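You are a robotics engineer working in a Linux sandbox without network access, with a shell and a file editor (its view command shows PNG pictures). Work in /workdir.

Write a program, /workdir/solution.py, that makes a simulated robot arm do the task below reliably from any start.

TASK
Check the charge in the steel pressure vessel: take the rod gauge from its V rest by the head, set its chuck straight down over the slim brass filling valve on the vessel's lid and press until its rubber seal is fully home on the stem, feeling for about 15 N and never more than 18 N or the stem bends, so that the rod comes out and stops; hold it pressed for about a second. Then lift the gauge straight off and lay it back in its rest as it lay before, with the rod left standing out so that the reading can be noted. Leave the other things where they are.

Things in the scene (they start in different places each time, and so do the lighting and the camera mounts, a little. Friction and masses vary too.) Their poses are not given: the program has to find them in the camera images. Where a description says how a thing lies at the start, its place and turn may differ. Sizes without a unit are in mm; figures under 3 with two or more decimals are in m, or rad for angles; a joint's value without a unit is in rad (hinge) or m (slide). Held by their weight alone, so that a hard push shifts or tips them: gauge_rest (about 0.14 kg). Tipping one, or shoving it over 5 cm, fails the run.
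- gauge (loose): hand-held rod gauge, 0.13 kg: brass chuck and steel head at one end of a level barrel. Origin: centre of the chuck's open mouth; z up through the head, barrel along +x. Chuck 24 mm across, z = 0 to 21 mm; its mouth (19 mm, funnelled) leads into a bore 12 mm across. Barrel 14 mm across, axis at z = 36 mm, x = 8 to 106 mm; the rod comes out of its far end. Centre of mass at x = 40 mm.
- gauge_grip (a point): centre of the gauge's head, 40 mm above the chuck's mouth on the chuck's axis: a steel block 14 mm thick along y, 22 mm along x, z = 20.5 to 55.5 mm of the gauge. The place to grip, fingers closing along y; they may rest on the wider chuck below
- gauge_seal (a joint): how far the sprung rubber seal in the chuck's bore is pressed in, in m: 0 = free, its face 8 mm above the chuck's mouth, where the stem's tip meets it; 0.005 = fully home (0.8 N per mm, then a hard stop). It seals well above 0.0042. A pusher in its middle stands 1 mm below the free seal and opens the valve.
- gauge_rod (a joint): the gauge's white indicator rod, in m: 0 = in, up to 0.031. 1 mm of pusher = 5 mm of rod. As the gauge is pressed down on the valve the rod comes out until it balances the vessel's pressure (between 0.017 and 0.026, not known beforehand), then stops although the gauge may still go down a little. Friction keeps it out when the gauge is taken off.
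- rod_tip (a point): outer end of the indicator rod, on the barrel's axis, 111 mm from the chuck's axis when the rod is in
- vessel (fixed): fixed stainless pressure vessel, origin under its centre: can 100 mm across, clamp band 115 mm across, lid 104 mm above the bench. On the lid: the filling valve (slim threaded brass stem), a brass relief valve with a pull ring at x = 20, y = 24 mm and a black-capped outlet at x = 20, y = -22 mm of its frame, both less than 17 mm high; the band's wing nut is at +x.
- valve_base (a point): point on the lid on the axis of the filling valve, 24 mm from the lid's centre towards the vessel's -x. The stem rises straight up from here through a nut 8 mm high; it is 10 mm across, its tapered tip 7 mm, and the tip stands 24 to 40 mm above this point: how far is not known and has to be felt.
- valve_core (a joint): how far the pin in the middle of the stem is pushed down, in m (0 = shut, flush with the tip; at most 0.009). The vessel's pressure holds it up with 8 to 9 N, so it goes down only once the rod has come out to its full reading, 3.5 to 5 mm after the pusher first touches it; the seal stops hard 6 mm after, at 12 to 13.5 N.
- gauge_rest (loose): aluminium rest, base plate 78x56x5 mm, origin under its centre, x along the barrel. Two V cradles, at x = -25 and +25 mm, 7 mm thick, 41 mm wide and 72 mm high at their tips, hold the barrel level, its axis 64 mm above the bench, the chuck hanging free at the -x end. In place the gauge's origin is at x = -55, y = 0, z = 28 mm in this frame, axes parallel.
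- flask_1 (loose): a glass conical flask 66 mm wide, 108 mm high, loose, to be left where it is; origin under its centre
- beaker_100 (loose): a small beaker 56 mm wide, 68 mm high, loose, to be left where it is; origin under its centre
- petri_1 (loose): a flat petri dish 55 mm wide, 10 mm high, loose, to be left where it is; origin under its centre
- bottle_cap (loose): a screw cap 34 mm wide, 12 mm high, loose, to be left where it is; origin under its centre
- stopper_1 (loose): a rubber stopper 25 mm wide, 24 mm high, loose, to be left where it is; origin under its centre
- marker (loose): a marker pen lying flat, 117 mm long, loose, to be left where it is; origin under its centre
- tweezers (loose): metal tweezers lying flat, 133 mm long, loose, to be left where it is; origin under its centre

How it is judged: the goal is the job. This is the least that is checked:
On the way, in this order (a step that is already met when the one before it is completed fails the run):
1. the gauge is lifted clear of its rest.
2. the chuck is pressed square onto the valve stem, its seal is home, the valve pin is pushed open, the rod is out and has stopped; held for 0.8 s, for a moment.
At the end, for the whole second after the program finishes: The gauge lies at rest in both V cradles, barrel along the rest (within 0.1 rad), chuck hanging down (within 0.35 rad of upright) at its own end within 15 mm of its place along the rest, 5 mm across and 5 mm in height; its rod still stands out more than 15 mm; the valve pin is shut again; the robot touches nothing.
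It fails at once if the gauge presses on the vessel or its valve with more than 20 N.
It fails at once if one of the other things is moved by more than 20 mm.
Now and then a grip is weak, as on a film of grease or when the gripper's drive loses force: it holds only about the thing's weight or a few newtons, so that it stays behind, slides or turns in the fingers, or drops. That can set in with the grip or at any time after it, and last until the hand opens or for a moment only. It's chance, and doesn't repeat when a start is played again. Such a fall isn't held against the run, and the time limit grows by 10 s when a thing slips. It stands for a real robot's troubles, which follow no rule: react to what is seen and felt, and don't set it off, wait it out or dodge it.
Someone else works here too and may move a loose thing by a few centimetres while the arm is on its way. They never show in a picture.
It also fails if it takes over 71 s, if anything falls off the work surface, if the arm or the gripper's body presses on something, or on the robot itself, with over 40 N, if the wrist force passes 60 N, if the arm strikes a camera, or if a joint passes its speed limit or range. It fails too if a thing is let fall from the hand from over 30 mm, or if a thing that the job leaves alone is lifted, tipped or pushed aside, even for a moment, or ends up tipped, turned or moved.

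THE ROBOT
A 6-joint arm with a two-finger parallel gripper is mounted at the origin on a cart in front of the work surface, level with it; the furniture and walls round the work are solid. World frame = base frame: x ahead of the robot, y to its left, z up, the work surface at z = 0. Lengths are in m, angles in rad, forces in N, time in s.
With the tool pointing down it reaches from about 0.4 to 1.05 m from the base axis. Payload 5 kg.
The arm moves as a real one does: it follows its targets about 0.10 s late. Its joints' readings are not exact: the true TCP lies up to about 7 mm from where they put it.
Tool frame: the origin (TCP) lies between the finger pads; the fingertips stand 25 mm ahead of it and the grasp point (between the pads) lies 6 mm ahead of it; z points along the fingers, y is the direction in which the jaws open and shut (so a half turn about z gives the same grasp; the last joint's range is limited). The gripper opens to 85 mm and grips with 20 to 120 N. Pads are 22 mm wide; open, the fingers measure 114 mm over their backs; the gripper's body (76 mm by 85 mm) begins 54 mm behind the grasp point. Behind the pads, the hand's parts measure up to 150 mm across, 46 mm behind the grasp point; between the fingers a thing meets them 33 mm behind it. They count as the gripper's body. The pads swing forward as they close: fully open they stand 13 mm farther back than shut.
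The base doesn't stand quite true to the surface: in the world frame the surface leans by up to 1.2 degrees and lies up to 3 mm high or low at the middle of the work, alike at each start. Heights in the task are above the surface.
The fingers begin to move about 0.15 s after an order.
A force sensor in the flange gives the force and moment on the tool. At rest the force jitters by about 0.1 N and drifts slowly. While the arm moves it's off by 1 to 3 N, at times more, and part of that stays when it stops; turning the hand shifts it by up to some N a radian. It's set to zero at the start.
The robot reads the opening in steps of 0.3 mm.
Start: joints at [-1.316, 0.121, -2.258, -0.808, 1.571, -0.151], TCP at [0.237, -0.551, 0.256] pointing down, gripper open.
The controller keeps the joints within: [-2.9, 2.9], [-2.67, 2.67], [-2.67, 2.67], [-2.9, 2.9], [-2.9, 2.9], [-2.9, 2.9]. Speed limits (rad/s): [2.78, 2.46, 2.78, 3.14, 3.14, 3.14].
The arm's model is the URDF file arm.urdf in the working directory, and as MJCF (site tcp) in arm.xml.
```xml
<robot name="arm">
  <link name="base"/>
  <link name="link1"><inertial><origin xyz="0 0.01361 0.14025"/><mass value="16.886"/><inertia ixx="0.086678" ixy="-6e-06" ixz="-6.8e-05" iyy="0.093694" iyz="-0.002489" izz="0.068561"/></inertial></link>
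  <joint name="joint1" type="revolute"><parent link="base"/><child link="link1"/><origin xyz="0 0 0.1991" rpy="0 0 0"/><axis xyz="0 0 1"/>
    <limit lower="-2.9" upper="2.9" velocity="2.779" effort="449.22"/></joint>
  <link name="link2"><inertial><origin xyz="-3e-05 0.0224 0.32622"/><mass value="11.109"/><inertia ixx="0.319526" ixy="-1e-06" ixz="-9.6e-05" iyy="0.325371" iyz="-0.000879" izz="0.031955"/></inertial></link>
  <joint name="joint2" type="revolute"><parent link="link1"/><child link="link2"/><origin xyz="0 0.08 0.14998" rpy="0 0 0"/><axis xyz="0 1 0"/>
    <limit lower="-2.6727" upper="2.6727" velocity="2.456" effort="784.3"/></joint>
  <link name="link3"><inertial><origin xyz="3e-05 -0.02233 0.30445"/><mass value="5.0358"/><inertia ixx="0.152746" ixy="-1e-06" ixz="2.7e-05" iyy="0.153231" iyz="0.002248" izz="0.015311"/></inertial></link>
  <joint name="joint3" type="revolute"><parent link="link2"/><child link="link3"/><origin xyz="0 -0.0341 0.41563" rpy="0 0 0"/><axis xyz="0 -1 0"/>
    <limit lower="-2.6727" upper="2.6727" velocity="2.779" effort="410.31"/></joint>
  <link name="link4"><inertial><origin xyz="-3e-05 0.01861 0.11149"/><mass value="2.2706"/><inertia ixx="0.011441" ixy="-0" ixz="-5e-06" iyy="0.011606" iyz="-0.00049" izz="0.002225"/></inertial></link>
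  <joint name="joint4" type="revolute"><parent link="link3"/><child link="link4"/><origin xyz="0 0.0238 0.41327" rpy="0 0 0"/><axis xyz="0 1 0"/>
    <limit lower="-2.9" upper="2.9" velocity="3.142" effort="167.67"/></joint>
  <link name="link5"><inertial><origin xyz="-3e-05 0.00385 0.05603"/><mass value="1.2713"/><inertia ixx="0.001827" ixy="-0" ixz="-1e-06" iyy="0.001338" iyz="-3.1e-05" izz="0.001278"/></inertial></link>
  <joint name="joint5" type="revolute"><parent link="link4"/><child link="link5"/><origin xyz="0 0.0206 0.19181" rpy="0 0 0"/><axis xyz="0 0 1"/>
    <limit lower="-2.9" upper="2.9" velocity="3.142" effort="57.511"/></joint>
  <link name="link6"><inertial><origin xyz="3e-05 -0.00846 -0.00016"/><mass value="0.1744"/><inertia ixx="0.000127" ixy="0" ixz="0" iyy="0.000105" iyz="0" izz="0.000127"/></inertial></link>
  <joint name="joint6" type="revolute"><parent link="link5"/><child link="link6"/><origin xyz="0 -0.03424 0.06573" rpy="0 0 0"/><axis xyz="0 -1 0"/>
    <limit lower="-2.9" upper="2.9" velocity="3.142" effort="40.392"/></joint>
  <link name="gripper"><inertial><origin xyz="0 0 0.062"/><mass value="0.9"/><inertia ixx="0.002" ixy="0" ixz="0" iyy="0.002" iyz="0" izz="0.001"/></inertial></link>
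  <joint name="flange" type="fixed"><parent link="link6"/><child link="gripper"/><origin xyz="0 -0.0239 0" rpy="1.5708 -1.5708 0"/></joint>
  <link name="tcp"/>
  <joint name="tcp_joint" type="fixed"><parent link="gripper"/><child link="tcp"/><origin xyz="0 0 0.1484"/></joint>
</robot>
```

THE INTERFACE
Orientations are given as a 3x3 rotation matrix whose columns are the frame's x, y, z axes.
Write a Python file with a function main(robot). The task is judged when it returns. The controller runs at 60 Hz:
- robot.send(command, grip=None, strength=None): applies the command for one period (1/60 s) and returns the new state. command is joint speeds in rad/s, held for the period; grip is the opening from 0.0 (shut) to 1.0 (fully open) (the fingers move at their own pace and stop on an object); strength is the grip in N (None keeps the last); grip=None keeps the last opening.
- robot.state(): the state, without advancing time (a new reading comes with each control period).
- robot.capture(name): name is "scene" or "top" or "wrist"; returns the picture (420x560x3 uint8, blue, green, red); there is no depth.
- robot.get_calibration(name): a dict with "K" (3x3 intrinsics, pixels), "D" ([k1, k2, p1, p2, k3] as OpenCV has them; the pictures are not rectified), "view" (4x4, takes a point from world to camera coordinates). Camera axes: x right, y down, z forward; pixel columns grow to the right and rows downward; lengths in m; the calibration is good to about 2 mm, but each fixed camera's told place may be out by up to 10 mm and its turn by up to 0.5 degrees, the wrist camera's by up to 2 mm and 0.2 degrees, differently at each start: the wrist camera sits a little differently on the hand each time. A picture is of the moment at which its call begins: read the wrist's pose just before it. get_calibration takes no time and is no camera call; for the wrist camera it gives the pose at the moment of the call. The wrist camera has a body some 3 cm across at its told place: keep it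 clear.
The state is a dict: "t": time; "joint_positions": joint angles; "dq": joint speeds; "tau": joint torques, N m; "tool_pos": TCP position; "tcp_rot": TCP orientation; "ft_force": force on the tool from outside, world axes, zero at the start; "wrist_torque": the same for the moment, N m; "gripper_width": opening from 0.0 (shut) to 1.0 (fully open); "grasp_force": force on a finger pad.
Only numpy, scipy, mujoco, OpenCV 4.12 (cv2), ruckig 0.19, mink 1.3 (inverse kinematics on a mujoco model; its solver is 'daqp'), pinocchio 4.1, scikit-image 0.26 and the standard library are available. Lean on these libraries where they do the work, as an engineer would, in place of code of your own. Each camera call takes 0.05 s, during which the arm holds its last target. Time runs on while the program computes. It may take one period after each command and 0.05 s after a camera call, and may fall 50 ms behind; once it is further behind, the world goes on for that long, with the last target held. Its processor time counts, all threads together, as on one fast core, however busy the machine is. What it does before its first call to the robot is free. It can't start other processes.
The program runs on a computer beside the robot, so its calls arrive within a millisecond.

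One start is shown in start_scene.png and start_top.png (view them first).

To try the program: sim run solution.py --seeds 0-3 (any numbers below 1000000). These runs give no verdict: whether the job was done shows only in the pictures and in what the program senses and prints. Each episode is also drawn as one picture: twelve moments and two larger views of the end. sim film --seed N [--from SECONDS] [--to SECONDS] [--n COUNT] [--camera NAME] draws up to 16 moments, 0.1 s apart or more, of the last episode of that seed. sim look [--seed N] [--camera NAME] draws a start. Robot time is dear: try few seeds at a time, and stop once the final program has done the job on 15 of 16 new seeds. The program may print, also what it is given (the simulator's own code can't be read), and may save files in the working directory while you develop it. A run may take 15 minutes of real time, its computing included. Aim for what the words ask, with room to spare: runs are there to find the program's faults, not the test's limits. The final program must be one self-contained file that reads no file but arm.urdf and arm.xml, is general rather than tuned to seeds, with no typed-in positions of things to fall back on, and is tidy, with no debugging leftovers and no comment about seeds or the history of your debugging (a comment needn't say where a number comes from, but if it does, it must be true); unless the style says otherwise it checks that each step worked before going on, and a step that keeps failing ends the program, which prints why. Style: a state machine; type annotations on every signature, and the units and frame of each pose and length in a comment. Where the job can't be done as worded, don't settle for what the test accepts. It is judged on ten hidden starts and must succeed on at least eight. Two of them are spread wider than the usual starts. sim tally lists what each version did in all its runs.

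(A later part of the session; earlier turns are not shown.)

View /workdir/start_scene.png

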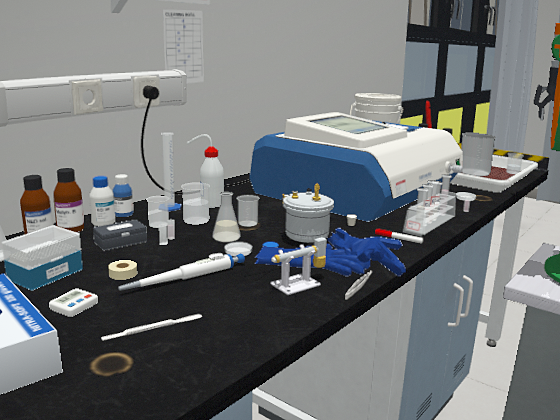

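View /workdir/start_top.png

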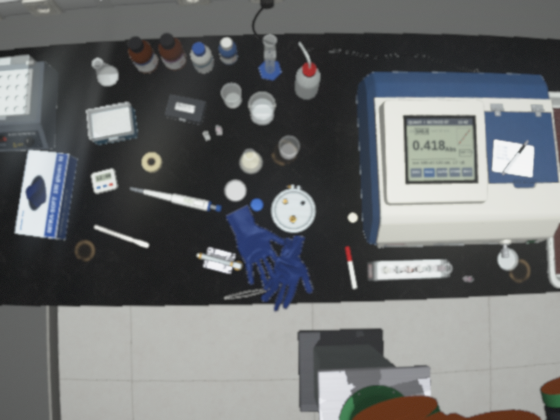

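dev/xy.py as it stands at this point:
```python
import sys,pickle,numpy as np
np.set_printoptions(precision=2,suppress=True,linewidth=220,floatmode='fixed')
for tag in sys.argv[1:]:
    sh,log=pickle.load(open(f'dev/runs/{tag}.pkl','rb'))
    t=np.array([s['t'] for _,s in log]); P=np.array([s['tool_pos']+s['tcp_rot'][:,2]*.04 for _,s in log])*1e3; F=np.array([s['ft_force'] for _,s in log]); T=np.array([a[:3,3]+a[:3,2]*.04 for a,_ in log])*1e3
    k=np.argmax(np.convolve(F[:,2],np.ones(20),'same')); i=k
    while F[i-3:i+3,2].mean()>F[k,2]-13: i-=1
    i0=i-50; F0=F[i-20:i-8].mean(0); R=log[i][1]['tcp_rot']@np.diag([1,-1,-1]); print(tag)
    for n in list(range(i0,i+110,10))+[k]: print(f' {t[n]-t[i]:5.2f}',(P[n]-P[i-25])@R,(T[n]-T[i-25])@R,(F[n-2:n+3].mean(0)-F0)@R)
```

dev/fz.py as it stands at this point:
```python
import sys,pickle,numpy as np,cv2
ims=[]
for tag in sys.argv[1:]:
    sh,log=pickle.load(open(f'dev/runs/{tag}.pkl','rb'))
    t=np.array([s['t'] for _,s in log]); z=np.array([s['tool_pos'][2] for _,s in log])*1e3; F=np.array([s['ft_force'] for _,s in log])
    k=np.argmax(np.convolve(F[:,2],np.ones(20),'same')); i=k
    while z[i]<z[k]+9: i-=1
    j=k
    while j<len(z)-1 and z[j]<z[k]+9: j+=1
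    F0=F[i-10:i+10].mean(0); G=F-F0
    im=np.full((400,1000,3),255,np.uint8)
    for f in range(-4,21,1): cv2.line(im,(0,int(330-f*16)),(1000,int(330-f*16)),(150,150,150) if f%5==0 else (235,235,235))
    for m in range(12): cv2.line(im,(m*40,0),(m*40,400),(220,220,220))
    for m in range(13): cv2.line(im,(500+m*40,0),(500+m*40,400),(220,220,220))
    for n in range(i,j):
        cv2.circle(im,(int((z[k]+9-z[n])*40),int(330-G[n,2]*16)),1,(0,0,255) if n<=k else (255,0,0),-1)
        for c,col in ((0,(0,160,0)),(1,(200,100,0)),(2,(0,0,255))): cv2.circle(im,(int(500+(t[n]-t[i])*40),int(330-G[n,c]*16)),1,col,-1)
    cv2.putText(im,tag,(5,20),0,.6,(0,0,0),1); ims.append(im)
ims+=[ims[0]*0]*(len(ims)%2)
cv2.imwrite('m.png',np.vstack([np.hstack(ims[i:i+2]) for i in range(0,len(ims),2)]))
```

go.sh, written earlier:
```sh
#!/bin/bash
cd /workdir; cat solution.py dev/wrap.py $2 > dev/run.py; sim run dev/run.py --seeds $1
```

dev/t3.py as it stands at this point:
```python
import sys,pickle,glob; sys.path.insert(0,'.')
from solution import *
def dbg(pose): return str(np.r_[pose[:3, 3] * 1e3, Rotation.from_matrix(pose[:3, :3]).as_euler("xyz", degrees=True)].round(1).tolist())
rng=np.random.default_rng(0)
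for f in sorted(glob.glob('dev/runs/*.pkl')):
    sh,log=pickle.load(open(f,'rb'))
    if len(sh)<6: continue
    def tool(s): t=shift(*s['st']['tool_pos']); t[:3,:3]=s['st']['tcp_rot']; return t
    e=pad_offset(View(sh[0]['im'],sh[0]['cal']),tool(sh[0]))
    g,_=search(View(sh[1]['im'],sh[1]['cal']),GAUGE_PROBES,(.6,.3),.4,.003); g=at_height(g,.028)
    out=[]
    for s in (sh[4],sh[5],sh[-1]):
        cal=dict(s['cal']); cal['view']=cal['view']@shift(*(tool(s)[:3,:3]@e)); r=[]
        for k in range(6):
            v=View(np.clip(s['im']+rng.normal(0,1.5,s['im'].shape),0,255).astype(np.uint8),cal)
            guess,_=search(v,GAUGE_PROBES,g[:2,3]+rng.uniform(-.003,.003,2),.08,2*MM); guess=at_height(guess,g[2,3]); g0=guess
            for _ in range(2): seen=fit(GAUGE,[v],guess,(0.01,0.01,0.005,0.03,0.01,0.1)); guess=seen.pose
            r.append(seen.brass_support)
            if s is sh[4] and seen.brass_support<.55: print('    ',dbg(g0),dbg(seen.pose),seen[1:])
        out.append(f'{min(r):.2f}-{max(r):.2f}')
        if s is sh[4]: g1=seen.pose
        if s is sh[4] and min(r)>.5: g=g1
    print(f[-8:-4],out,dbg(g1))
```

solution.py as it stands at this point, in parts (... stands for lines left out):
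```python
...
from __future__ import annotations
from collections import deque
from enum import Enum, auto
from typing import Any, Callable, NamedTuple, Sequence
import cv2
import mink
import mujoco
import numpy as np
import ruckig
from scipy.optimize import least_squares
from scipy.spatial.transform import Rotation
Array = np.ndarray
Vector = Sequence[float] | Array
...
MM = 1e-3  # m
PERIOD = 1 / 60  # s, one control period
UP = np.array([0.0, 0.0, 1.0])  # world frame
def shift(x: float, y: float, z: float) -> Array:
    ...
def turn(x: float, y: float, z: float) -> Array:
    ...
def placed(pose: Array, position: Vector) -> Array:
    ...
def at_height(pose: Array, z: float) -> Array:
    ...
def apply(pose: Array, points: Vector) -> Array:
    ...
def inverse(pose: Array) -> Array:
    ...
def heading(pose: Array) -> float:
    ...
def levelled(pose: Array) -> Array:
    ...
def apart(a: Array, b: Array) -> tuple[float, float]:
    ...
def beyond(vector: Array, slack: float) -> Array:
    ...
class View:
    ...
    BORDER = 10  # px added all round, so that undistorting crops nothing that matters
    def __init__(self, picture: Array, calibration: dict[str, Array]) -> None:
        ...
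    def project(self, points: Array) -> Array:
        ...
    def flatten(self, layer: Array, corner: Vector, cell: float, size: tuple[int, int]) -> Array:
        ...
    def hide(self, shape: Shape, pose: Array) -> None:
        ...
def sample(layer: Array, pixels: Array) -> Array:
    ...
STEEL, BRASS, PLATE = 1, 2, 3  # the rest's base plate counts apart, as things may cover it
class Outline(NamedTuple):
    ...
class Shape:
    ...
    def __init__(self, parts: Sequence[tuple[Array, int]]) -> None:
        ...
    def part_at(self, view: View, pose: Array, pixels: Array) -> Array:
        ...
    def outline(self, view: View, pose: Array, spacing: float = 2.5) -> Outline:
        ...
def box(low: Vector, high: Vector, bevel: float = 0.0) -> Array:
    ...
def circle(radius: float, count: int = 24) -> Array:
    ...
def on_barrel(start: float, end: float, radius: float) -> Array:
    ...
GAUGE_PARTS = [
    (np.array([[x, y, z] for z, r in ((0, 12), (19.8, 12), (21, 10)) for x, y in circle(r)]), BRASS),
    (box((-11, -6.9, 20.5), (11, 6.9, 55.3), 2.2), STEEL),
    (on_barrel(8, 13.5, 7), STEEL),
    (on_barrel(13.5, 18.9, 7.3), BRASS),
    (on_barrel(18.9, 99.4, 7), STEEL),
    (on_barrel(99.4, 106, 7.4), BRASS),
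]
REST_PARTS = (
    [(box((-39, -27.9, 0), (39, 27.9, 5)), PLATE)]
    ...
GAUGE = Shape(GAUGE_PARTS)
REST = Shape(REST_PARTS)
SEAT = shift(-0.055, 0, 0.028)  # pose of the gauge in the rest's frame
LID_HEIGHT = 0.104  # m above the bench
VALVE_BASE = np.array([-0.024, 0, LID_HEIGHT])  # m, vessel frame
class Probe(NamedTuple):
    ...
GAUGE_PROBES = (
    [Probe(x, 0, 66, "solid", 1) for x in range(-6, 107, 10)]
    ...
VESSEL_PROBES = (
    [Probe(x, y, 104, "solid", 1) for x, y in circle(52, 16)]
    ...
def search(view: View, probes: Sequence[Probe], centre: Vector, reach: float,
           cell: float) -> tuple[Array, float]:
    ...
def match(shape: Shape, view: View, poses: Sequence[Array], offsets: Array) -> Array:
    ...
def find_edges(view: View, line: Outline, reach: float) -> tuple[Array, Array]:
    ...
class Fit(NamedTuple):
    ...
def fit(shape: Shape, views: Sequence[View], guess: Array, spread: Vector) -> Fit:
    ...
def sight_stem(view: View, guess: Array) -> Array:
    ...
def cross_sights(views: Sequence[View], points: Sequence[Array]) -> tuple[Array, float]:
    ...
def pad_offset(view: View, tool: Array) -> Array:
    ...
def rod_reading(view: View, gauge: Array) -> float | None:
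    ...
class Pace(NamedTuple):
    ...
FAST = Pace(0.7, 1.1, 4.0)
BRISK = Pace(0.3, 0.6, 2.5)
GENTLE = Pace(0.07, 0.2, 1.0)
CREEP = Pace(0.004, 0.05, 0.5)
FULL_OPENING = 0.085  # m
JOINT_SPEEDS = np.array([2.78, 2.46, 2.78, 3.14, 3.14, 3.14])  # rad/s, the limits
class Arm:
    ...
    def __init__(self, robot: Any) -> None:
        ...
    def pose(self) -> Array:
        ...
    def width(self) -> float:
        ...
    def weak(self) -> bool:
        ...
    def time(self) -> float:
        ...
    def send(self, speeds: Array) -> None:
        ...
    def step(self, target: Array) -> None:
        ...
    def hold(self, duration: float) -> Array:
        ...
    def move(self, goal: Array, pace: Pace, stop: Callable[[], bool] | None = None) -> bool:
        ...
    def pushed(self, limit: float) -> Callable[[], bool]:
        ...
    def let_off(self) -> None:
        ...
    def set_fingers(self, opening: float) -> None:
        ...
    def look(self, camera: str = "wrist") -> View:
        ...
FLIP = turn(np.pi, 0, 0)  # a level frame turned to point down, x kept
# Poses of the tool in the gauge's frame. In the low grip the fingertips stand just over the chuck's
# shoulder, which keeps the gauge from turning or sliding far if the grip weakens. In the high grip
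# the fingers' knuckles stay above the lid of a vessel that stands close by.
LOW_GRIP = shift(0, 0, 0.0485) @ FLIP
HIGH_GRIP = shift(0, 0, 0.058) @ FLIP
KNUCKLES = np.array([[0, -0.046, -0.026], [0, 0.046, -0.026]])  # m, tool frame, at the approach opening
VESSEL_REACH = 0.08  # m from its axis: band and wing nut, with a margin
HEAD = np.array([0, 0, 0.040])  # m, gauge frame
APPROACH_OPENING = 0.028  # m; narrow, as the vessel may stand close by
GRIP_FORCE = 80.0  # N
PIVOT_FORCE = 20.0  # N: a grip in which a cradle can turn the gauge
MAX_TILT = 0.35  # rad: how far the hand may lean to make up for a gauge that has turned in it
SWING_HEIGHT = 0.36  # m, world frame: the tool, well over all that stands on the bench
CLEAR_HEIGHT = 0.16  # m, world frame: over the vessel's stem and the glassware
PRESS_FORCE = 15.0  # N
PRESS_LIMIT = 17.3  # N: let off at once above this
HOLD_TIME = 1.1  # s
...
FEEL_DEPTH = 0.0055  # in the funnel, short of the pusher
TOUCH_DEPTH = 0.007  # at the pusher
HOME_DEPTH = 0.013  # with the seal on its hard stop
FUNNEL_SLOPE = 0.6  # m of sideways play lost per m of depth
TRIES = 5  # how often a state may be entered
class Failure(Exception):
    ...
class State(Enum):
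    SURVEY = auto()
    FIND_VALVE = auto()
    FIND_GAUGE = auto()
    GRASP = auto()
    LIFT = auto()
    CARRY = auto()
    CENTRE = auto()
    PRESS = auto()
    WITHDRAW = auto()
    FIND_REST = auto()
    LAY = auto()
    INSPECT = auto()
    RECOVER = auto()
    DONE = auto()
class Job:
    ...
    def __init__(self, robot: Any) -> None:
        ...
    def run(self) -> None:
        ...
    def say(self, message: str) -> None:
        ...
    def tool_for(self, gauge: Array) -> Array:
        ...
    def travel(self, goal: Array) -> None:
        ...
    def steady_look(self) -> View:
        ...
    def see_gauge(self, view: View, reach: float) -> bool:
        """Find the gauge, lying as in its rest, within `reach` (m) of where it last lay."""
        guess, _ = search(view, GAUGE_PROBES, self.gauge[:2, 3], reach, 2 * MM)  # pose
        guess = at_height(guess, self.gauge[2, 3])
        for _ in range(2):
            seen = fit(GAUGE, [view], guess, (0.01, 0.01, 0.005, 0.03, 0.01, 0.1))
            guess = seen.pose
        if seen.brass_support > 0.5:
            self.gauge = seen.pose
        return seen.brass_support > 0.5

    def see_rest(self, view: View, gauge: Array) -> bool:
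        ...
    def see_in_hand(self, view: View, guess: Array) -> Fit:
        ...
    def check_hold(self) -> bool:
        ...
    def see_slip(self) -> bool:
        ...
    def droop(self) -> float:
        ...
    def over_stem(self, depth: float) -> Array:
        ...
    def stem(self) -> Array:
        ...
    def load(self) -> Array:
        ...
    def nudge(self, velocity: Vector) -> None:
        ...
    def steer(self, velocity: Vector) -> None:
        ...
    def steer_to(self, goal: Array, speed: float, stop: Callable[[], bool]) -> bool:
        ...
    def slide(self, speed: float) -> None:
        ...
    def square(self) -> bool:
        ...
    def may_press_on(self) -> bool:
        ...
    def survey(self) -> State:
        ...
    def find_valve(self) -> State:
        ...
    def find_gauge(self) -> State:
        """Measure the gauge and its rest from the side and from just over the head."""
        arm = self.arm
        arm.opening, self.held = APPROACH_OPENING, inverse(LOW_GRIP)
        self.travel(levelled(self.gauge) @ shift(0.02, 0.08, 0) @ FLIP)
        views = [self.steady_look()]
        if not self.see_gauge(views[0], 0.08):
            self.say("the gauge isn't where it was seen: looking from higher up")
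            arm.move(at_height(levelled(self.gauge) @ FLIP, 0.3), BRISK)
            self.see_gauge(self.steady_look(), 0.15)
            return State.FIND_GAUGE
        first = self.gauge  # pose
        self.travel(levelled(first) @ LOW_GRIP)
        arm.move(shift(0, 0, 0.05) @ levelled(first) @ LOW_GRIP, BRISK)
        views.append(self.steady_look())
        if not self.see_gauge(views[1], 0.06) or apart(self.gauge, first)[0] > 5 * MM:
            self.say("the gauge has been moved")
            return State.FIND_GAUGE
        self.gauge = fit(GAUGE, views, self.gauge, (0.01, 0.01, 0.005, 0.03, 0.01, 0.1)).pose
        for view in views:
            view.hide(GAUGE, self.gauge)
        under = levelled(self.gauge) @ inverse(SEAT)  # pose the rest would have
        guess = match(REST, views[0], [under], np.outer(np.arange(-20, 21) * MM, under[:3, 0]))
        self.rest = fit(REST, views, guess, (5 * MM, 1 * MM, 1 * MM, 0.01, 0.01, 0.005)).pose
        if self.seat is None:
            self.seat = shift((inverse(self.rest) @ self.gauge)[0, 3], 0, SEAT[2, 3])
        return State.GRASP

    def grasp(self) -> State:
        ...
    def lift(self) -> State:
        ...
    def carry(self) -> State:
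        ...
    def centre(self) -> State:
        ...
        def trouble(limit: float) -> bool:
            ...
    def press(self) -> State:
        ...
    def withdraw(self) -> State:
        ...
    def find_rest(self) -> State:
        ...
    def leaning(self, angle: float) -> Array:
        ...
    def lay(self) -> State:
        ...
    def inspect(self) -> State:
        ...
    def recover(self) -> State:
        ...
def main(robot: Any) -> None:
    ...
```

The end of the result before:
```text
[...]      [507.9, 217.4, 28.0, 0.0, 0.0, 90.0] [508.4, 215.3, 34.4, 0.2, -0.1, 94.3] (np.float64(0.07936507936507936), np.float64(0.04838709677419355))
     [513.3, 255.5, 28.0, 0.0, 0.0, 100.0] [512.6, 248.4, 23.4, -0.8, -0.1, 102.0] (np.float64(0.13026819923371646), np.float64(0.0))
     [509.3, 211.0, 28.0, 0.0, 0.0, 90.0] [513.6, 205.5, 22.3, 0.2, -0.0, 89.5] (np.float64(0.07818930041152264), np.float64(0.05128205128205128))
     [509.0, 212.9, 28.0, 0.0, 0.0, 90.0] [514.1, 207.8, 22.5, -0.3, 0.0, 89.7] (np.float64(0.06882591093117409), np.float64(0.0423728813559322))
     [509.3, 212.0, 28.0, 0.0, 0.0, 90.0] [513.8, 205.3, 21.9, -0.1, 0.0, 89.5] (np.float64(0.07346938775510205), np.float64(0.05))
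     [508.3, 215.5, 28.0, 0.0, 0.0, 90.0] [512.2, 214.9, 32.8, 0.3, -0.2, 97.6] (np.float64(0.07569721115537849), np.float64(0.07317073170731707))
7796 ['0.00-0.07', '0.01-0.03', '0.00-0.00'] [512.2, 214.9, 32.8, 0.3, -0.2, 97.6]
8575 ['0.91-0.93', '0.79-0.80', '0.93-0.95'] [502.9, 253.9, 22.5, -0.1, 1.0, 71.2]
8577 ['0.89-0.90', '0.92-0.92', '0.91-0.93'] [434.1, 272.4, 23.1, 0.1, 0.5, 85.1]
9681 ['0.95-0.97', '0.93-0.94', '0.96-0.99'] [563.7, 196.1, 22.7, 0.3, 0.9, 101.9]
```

```bash
cd /workdir && python - <<'E'
s=open('solution.py').read()
a='''        guess = at_height(guess, self.gauge[2, 3])
        for _ in range(2):
            seen = fit(GAUGE, [view], guess, (0.01, 0.01, 0.005, 0.03, 0.01, 0.1))
            guess = seen.pose
'''
b='''        fits = [fit(GAUGE, [view], at_height(guess, self.gauge[2, 3]) @ turn(0, 0, angle), LYING_SPREAD)
                for angle in (-0.06, 0.0, 0.06)]
        seen = fit(GAUGE, [view], max(fits, key=lambda each: each.brass_support).pose, LYING_SPREAD)
'''
assert a in s; s=s.replace(a,b)
s=s.replace("fit(GAUGE, views, self.gauge, (0.01, 0.01, 0.005, 0.03, 0.01, 0.1))","fit(GAUGE, views, self.gauge, LYING_SPREAD)")
s=s.replace("HEAD = np.array([0, 0, 0.040])  # m, gauge frame\n","HEAD = np.array([0, 0, 0.040])  # m, gauge frame\nLYING_SPREAD = (0.01, 0.01, 0.005, 0.03, 0.01, 0.1)  # m and rad, gauge frame: doubt in a rough sighting\n")
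open('solution.py','w').write(s)
t=open('dev/t3.py').read()
t=t.replace("            for _ in range(2): seen=fit(GAUGE,[v],guess,(0.01,0.01,0.005,0.03,0.01,0.1)); guess=seen.pose\n","            fits=[fit(GAUGE,[v],guess@turn(0,0,a),LYING_SPREAD) for a in (-.06,0,.06)]; seen=fit(GAUGE,[v],max(fits,key=lambda f:f.brass_support).pose,LYING_SPREAD)\n").replace("if len(sh)<6:","if len(sh)<6 or f[-8:-4] in('0672','7796'):").replace("range(6)","range(10)")
open('dev/t3.py','w').write(t)
E
python dev/t3.py
cat > dev/t4.py <<'E'
import sys,pickle,glob; sys.path.insert(0,'.')
from solution import *
rng=np.random.default_rng(0)
for f in sorted(glob.glob('dev/runs/*.pkl')):
    sh,log=pickle.load(open(f,'rb'))
    if len(sh)<6 or f[-8:-4] in('0672','7796'): continue
    def tool(s): t=shift(*s['st']['tool_pos']); t[:3,:3]=s['st']['tcp_rot']; return t
    e=pad_offset(View(sh[0]['im'],sh[0]['cal']),tool(sh[0])); top=View(sh[1]['im'],sh[1]['cal'])
    w0,s1=search(top,VESSEL_PROBES,(.6,.3),.45,.003); _,s2=search(top,GAUGE_PROBES,(.6,.3),.45,.003); T=[];M=[];O=[]
    for k in range(8):
        vs=[];ps=[];w=shift(*rng.uniform(-.003,.003,2),0)@w0
        for s in sh[2:4]:
            cal=dict(s['cal']); cal['view']=cal['view']@shift(*(tool(s)[:3,:3]@e))
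            v=View(np.clip(s['im']+rng.normal(0,1.5,s['im'].shape),0,255).astype(np.uint8),cal); vs.append(v)
            w,_=search(v,VESSEL_PROBES,w[:2,3],.04,.0015); ps.append(sight_stem(v,apply(w,VALVE_BASE)+.032*UP))
        t,m=cross_sights(vs,ps); T.append(t); M.append(m); O.append(np.linalg.norm((t-apply(w,VALVE_BASE))[:2]))
    print(f[-8:-4],round(s1,2),round(s2,2),(np.ptp(T,axis=0)*1e3).round(1),round(max(M)*1e3,2),round(max(O)*1e3,1),round(T[0][2]*1e3))
E
python dev/t4.py
```

```text
0338 ['0.96-0.96', '0.92-0.95', '0.96-1.00'] [612.8, 224.7, 21.4, 0.6, 0.8, 99.8]
0648 ['0.92-0.97', '0.90-0.94', '0.99-1.00'] [462.4, 103.6, 23.5, 0.4, 0.7, 70.9]
0907 ['0.99-0.99', '0.88-0.90', '0.93-0.95'] [445.3, 297.8, 23.1, 0.3, 0.9, 84.3]
1046 ['1.00-1.00', '0.94-0.97', '0.98-0.99'] [512.9, 71.0, 24.6, 0.6, 0.6, 82.4]
1161 ['0.97-0.97', '0.92-0.94', '0.34-0.38'] [645.1, 245.2, 21.1, 0.4, 0.8, 106.9]
1922 ['0.96-0.98', '0.92-0.93', '0.98-1.00'] [595.5, 294.1, 21.8, 0.6, 0.4, 93.4]
3384 ['0.95-0.96', '0.95-0.98', '0.22-0.26'] [666.0, 72.8, 22.5, 0.3, 0.5, 79.8]
4342 ['0.99-0.99', '0.92-0.94', '0.00-0.00'] [589.2, 67.0, 22.4, 0.4, 0.5, 75.0]
4432 ['0.96-0.97', '0.84-0.88', '0.15-0.23'] [631.9, 272.1, 21.2, 0.4, 0.7, 114.7]
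4638 ['0.88-0.91', '0.89-0.91', '0.96-0.96'] [536.6, 235.5, 19.4, 1.2, 0.8, 88.1]
5132 ['0.86-0.89', '0.87-0.91', '0.92-0.93'] [512.6, 289.9, 22.1, 0.2, 0.8, 86.2]
5897 ['0.96-0.97', '0.90-0.93', '0.08-0.30'] [592.5, 150.8, 22.6, 0.3, 0.5, 111.1]
5979 ['0.97-0.99', '0.94-0.96', '0.96-0.98'] [520.1, 74.1, 24.1, 0.6, 0.4, 94.0]
6858 ['0.86-0.86', '0.87-0.88', '0.89-0.90'] [474.8, 298.5, 22.8, 0.5, 0.6, 77.3]
6926 ['0.95-0.97', '0.93-0.94', '0.94-0.94'] [486.4, 379.1, 22.3, 0.3, 0.3, 95.2]
7358 ['1.00-1.00', '0.91-0.94', '0.98-0.99'] [560.6, 83.1, 22.9, 0.7, 0.9, 76.6]
8575 ['0.92-0.93', '0.79-0.80', '0.92-0.96'] [502.9, 253.9, 22.5, -0.2, 1.0, 71.2]
8577 ['0.89-0.90', '0.89-0.92', '0.91-0.93'] [434.0, 272.4, 23.1, 0.1, 0.5, 85.1]
9681 ['0.96-0.99', '0.91-0.94', '0.98-0.99'] [563.7, 196.1, 22.7, 0.3, 0.9, 101.9]
0338 0.88 0.95 [0.1 0.2 0.9] 0.41 8.6 136
0648 0.91 0.88 [0.2 0.2 0.9] 0.37 5.0 132
0907 0.83 0.94 [0.1 0.2 0.4] 0.37 6.5 139
1046 0.96 0.94 [0.1 0.2 0.6] 0.66 6.2 130
1161 0.87 0.96 [0.1 0.2 0.8] 0.45 5.4 131
1922 0.9 0.95 [0.1 0.2 0.9] 0.41 6.8 132
3384 0.85 0.95 [0.2 0.1 0.8] 0.5 4.9 126
4342 0.85 0.94 [0.2 0.1 0.7] 0.5 6.3 126
4432 0.91 0.94 [0.1 0.2 0.5] 0.45 5.6 136
4638 0.81 0.96 [0.2 0.2 0.5] 0.23 2.5 134
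5132 0.86 0.94 [0.2 0.2 0.6] 0.28 6.9 126
5897 0.81 0.95 [0.1 0.1 0.2] 0.34 2.8 139
5979 0.89 0.96 [0.1 0.1 0.7] 0.38 3.4 130
6858 0.85 0.97 [0.1 0.2 0.7] 0.49 6.8 138
6926 0.94 0.95 [0.2 0.1 0.5] 0.4 5.6 134
7358 0.88 0.94 [0.1 0.1 0.7] 0.54 5.0 132
8575 0.86 0.95 [0.1 0.2 0.6] 0.33 3.8 138
8577 0.83 0.95 [0.1 0.2 0.6] 0.42 7.5 138
9681 0.87 0.96 [0.1 0.2 0.7] 0.49 3.8 135
```

```bash
cd /workdir && md5sum solution.py && sim run solution.py --seeds 200-205
```

```text
de40f065d01581be2a9d0c34e5b33327  solution.py
seed 200: ran (46.28 s, 1.43 s of it while the program computed)
  peaks (forces smoothed over 0.04 s; joint_speed as a share of its limit): {'wrist_N': 13.32, 'joint_speed': 0.46}
  printed:
     30.4 s  seal home, held at 14.6 N (at most 14.9 N)
     44.6 s  gauge back within 0.8 mm of its place; the rod stands out 21 mm
seed 201: ran (46.91 s, 1.38 s of it while the program computed)
  peaks (forces smoothed over 0.04 s; joint_speed as a share of its limit): {'wrist_N': 13.12, 'joint_speed': 0.47}
  printed:
     31.0 s  seal home, held at 14.7 N (at most 14.9 N)
     45.3 s  gauge back within 0.9 mm of its place; the rod stands out 22 mm
seed 202: ran (48.02 s, 1.45 s of it while the program computed)
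  peaks (forces smoothed over 0.04 s; joint_speed as a share of its limit): {'wrist_N': 13.42, 'joint_speed': 0.44}
  printed:
     32.0 s  seal home, held at 14.6 N (at most 14.9 N)
     46.3 s  gauge back within 0.7 mm of its place; the rod stands out 21 mm
seed 203: ran (45.52 s, 1.47 s of it while the program computed)
  peaks (forces smoothed over 0.04 s; joint_speed as a share of its limit): {'wrist_N': 13.42, 'joint_speed': 0.45}
  printed:
     29.8 s  seal home, held at 14.8 N (at most 14.8 N)
     43.8 s  gauge back within 0.9 mm of its place; the rod stands out 19 mm
seed 204: ran (46.05 s, 1.45 s of it while the program computed)
  peaks (forces smoothed over 0.04 s; joint_speed as a share of its limit): {'wrist_N': 13.4, 'joint_speed': 0.45}
  printed:
     30.1 s  seal home, held at 14.9 N (at most 15.0 N)
     44.4 s  gauge back within 0.4 mm of its place; the rod stands out 30 mm
     44.4 s  that is the end of its travel: the valve may not have opened, don't trust the reading
seed 205: ran (46.96 s, 1.44 s of it while the program computed)
  peaks (forces smoothed over 0.04 s; joint_speed as a share of its limit): {'wrist_N': 12.46, 'joint_speed': 0.43}
  printed:
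     30.6 s  seal home, held at 14.8 N (at most 14.9 N)
     45.3 s  gauge back within 1.3 mm of its place; the rod stands out 23 mm
seed 200 drawn, picture: /workdir/pics/film_50_200.png
seed 201 drawn, picture: /workdir/pics/film_50_201.png
seed 202 drawn, picture: /workdir/pics/film_50_202.png
seed 203 drawn, picture: /workdir/pics/film_50_203.png
seed 204 drawn, picture: /workdir/pics/film_50_204.png
seed 205 drawn, picture: /workdir/pics/film_50_205.png
6 run
```

```bash
cd /workdir && cat dev/h_probe.py dev/h_yaw.py; dev/go.sh 204; T=$(ls -t dev/runs | head -1 | cut -c1-4); python dev/xy.py $T 5132; python dev/fz.py $T 5132 0648 4432
```

View /workdir/m.png

```text

def _hack(job):
    arm=job.arm
    def rel(): return apply(inverse(arm.pose@job.held),job.tip)
    def press():
        job.tare=arm.hold(.25); R=job.rest[:3,:3]
        while job.slide(.003 if job.depth()>.004 else .005)<2: pass
        r0=rel(); print('touch',np.round(r0*1e3,2)); d0=r0[2]-.0008
        def steer(goal,v):
            e=rel()-goal; w=4*e; n=np.linalg.norm(w[:2]); w[:2]*=min(1,v/(n+1e-9))
            arm.step(shift(*(R@w*PERIOD))@arm.target)
        arm.step(shift(0,0,.001)@arm.target)
        for _ in range(30): steer(np.array([0,0,d0]),.004)
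        out=[]
        for ang in (0,180,90,270,0,180,90,270):
            u=np.array([np.cos(np.radians(ang)),np.sin(np.radians(ang)),0]); t0=arm.time
            while (R.T@(arm.force-job.tare))@u<1.2 and arm.time<t0+3:
                r=rel(); steer(u*(r@u+.001)+[0,0,d0],.004)
            print(ang,np.round(rel()*1e3,2),np.round(R.T@(arm.force-job.tare),1),round(arm.time-t0,2)); out.append(rel())
            if ang in(180,270):
                for _ in range(30): steer(np.array([0,0,d0]),.006)
        out=np.array(out)*1e3; print('centre',((out[0]+out[1])[0]/2).round(2),((out[2]+out[3])[1]/2).round(2),'|',((out[4]+out[5])[0]/2).round(2),((out[6]+out[7])[1]/2).round(2))
        raise Failure('probe only')
    job.press=press

def _hack(job):
    c=job.carry; st={}
    def carry():
        if not st: st['r']=job.rest; job.rest=job.rest@turn(0,0,.6)
        return c()
    f=job.find_rest
    def find_rest():
        if st.get('r') is not None: job.rest=st['r']; st['r']=None
        return f()
    job.carry=carry; job.find_rest=find_rest
seed 204: ran (46.21 s, 1.61 s of it while the program computed)
  peaks (forces smoothed over 0.04 s; joint_speed as a share of its limit): {'wrist_N': 13.4, 'joint_speed': 0.45}
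  printed:
    tag 7845
      3.2 s     [survey] [ 0.1 -0.4  1. ]
      6.0 s     [find_valve] [588.5 139.7 126.7]
      9.8 s     [find_gauge] [544.4, 269.8, 22.4, 1.0, 1.0, 81.8][-53.8, 0.1, 28.6, 0.1, 0.5, -0.0]
     12.1 s     [grasp] [-0.1, 0.0, 49.0, 0.0, -0.1, -0.2]
     22.7 s     [centre] [589.2 139.  126.7]
     30.1 s  seal home, held at 14.9 N (at most 15.0 N)
     30.1 s     [press] [-0.03  0.31 13.51]
     35.6 s     [find_rest] [551.2, 322.9, -6.5, 0.9, 0.4, 82.1]
     44.4 s  gauge back within 0.4 mm of its place; the rod stands out 30 mm
     44.4 s  that is the end of its travel: the valve may not have opened, don't trust the reading
     44.4 s     [inspect] [551.5, 322.8, -6.5, 0.9, 0.5, 82.1][0.3, -0.3, -0.1, -0.2, -0.0, -0.1]
seed 204 drawn, picture: /workdir/pics/film_51_204.png
1 run
7845
 -0.88 [-0.06  0.03  0.65] [-0.03 -0.20  0.57] [ 0.27 -0.25  0.10]
 -0.72 [-0.05 -0.06  0.13] [-0.02 -0.11  0.46] [-0.19  0.03  0.05]
 -0.50 [ 0.02 -0.02  0.06] [-0.00 -0.04  0.26] [-0.11  0.02  0.05]
 -0.33 [ 0.05 -0.02 -0.16] [ 0.00  0.03 -0.27] [-0.14  0.11  0.14]
 -0.17 [ 0.10 -0.22 -0.64] [ 0.00  0.13 -0.83] [ 0.02  0.07 -0.15]
  0.00 [-0.02  0.04 -1.38] [-0.01  0.24 -1.37] [ 0.22 -0.31  2.00]
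  0.17 [ 0.03  0.02 -1.61] [ 0.00  0.25 -1.87] [ 0.02 -0.14  5.91]
  0.33 [-0.01  0.07 -2.15] [ 0.00  0.24 -2.37] [ 0.32 -0.93  6.64]
  0.50 [ 0.03  0.13 -2.77] [ 0.04  0.13 -2.87] [ 0.26 -1.05  6.98]
  0.67 [ 0.05  0.04 -3.25] [ 0.05  0.05 -3.37] [ 0.19 -0.82  7.80]
  0.83 [ 0.07  0.03 -3.81] [ 0.06  0.01 -3.87] [-0.10  0.06  8.66]
  1.00 [ 0.05 -0.04 -4.26] [ 0.06  0.02 -4.37] [-0.10  0.98  9.40]
  1.17 [ 0.07 -0.12 -4.68] [ 0.04  0.13 -4.87] [-0.33  2.00  9.79]
  1.33 [ 0.04 -0.05 -5.09] [ 0.02  0.30 -5.37] [ 0.08  0.34 10.65]
  1.55 [ 0.04 -0.04 -5.53] [ 0.02  0.32 -5.81] [ 0.05  0.30 10.96]
  1.72 [ 0.08 -0.09 -5.78] [ 0.01  0.38 -6.19] [-0.23  1.13 11.44]
  6.07 [ 0.04 -0.04 -8.03] [-0.01  0.67 -8.51] [-0.03  0.97 15.39]
5132
 -0.83 [-0.26 -0.54  1.20] [-0.22 -0.16  1.47] [ 0.52 -0.04 -0.20]
 -0.67 [-0.35 -0.60  1.33] [-0.12 -0.07  0.91] [ 0.52 -0.07 -0.18]
 -0.50 [-0.19 -0.20  0.62] [-0.03  0.01  0.27] [ 0.42  0.05 -0.18]
 -0.33 [ 0.14  0.01 -0.46] [ 0.00 -0.02 -0.23] [0.04 0.07 0.01]
 -0.17 [ 0.24 -0.04 -0.95] [-0.03 -0.07 -0.66] [ 0.10 -0.09  0.02]
  0.00 [ 0.14 -0.12 -1.21] [-0.06 -0.09 -1.12] [0.43 0.32 2.08]
  0.17 [ 0.13 -0.30 -1.48] [-0.08 -0.07 -1.63] [0.38 0.92 6.07]
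  0.33 [ 0.11 -0.35 -1.96] [-0.09  0.01 -2.13] [0.35 1.08 6.39]
  0.50 [ 0.12 -0.27 -2.44] [-0.10  0.09 -2.63] [0.17 0.09 6.91]
  0.67 [ 0.12 -0.27 -2.90] [-0.10  0.09 -3.13] [0.32 0.04 7.45]
  0.83 [ 0.13 -0.33 -3.36] [-0.10  0.11 -3.63] [0.17 0.69 8.05]
  1.00 [ 0.10 -0.31 -3.81] [-0.12  0.16 -4.13] [0.21 0.81 8.73]
  1.17 [ 0.12 -0.30 -4.27] [-0.13  0.23 -4.63] [0.18 0.95 9.14]
  1.33 [ 0.11 -0.32 -4.66] [-0.16  0.31 -5.13] [-0.05  0.78  9.84]
  1.50 [ 0.13 -0.27 -5.13] [-0.19  0.37 -5.61] [ 0.02  0.77 10.26]
  1.67 [ 0.14 -0.31 -5.51] [-0.23  0.44 -6.01] [ 0.01  0.54 10.94]
  6.18 [ 0.14 -0.35 -7.77] [-0.65  0.79 -8.45] [-0.15  1.48 15.03]
```

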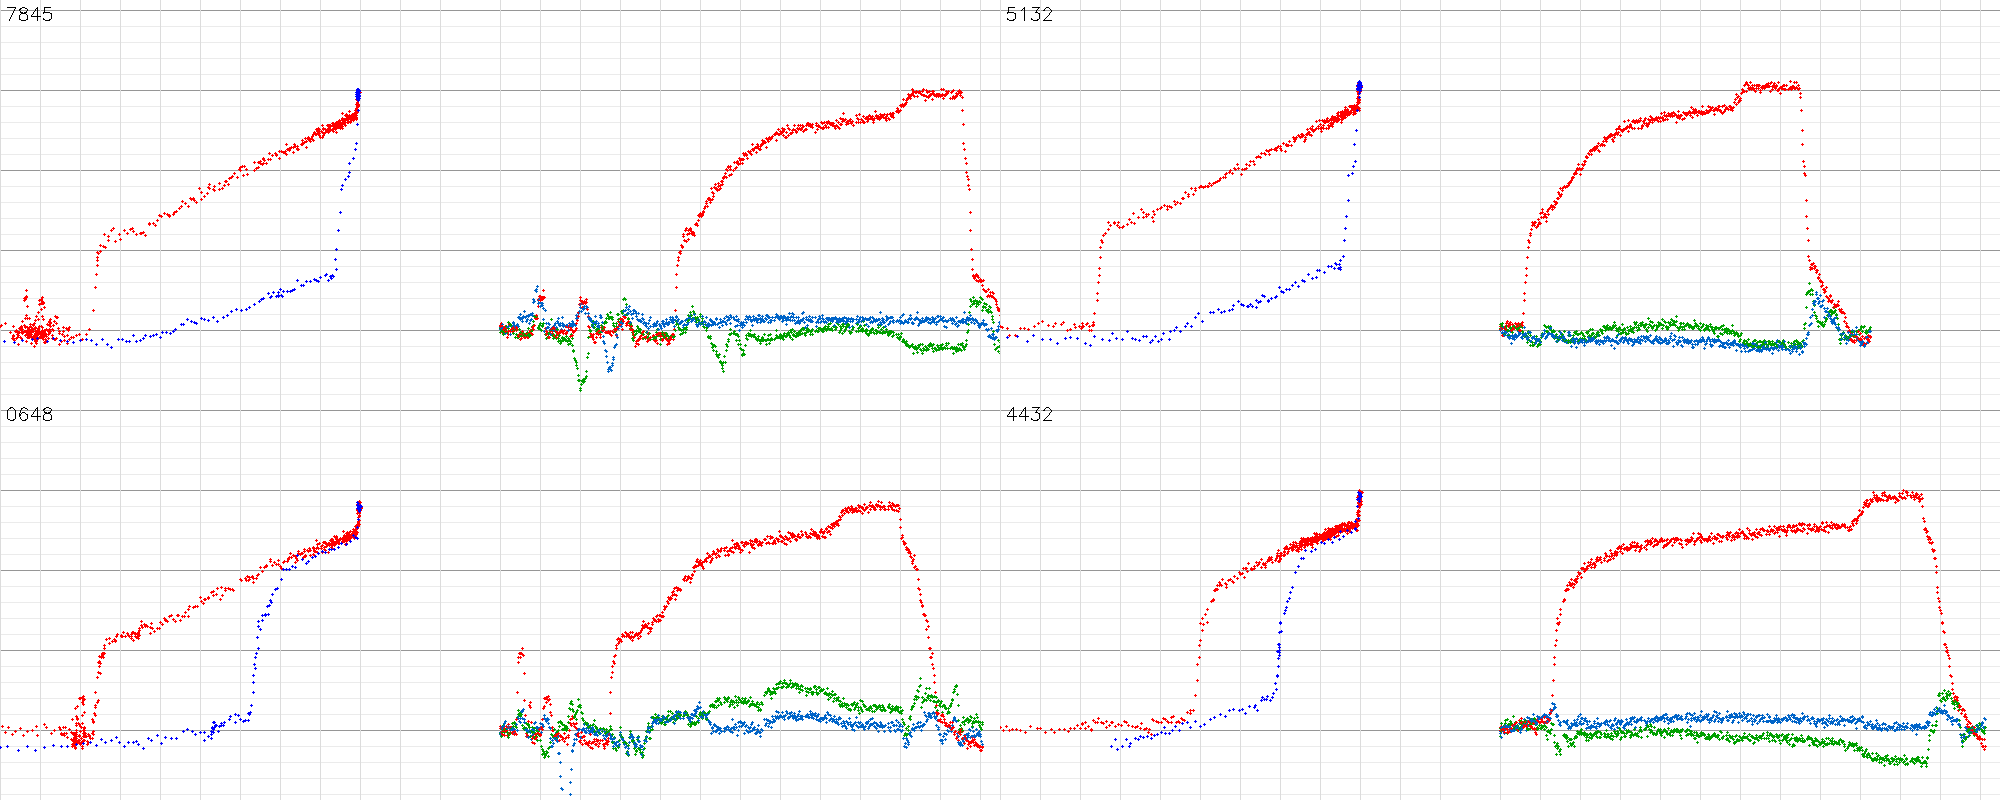

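```bash
cd /workdir && ls dev/runs_a; python - <<'E'
import pickle,glob,numpy as np
for f in sorted(glob.glob('dev/runs/*.pkl')+glob.glob('dev/runs_a/*.pkl')):
    try: sh,log=pickle.load(open(f,'rb'))
    except Exception as e: continue
    P=np.array([s['tool_pos'] for _,s in log])*1e3; F=np.array([s['ft_force'] for _,s in log])[:,2]
    F=F*(P[:,2]>140); k=np.argmax(np.convolve(F,np.ones(20),'same'))
    j=k
    while j<len(P)-1 and P[j,2]<P[k,2]+9: j+=1
    F0=F[j-5:j].mean(); i=k
    while i<len(P)-1 and F[i]-F0>6: i+=1
    bench=-5.6-.016*(P[k,0]-550)-.006*(P[k,1]-200)
    if F[k]-F0>11: print(f,'stem %.1f'%(P[k,2]-49+13.5-bench-104),'pin travel %.1f'%(P[i,2]-P[k,2]),P[k].round())
E
python dev/fz.py 4342 7845
```

View /workdir/m.png

```text
0672.pkl
0907.pkl
1161.pkl
4638.pkl
5132.pkl
5897.pkl
6858.pkl
7358.pkl
7796.pkl
8575.pkl
dev/runs/0338.pkl stem 38.1 pin travel 2.6 [470. 518. 171.]
dev/runs/0648.pkl stem 33.6 pin travel 2.6 [443. 418. 168.]
dev/runs/0672.pkl stem 33.4 pin travel 2.5 [588. 191. 167.]
dev/runs/0907.pkl stem 40.7 pin travel 2.0 [582. 163. 174.]
dev/runs/1046.pkl stem 32.2 pin travel 2.6 [534. 283. 166.]
dev/runs/1922.pkl stem 34.4 pin travel 2.6 [591. 189. 168.]
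dev/runs/4342.pkl stem 26.7 pin travel 0.4 [575. 301. 160.]
dev/runs/4432.pkl stem 46.3 pin travel 2.1 [497. 257. 181.]
dev/runs/4638.pkl stem 36.7 pin travel 2.3 [409. 282. 172.]
dev/runs/5132.pkl stem 27.9 pin travel 0.4 [598. 220. 161.]
dev/runs/5979.pkl stem 30.8 pin travel 2.6 [468. 331. 165.]
dev/runs/6858.pkl stem 37.7 pin travel 1.9 [529. 155. 172.]
dev/runs/7358.pkl stem 34.3 pin travel 2.2 [509. 344. 168.]
dev/runs/7796.pkl stem 25.4 pin travel 2.0 [513. 186. 160.]
dev/runs/7845.pkl stem 28.5 pin travel 0.6 [590. 139. 162.]
dev/runs/8575.pkl stem 39.3 pin travel 2.1 [434. 508. 173.]
dev/runs/8577.pkl stem 49.4 pin travel 3.0 [517. 267. 183.]
dev/runs/9681.pkl stem 41.9 pin travel 2.5 [419. 502. 176.]
dev/runs_a/0672.pkl stem 33.4 pin travel 2.5 [588. 191. 167.]
dev/runs_a/0907.pkl stem 40.7 pin travel 2.0 [582. 163. 174.]
dev/runs_a/1161.pkl stem 31.4 pin travel 2.4 [501. 341. 165.]
dev/runs_a/4638.pkl stem 36.7 pin travel 2.3 [409. 282. 172.]
dev/runs_a/5132.pkl stem 27.9 pin travel 0.4 [598. 220. 161.]
dev/runs_a/5897.pkl stem 37.6 pin travel 1.9 [385. 342. 173.]
dev/runs_a/6858.pkl stem 37.7 pin travel 1.9 [529. 155. 172.]
dev/runs_a/7358.pkl stem 32.9 pin travel 2.1 [508. 345. 167.]
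dev/runs_a/7796.pkl stem 25.4 pin travel 2.0 [513. 186. 160.]
dev/runs_a/8575.pkl stem 39.3 pin travel 2.1 [434. 508. 173.]
```

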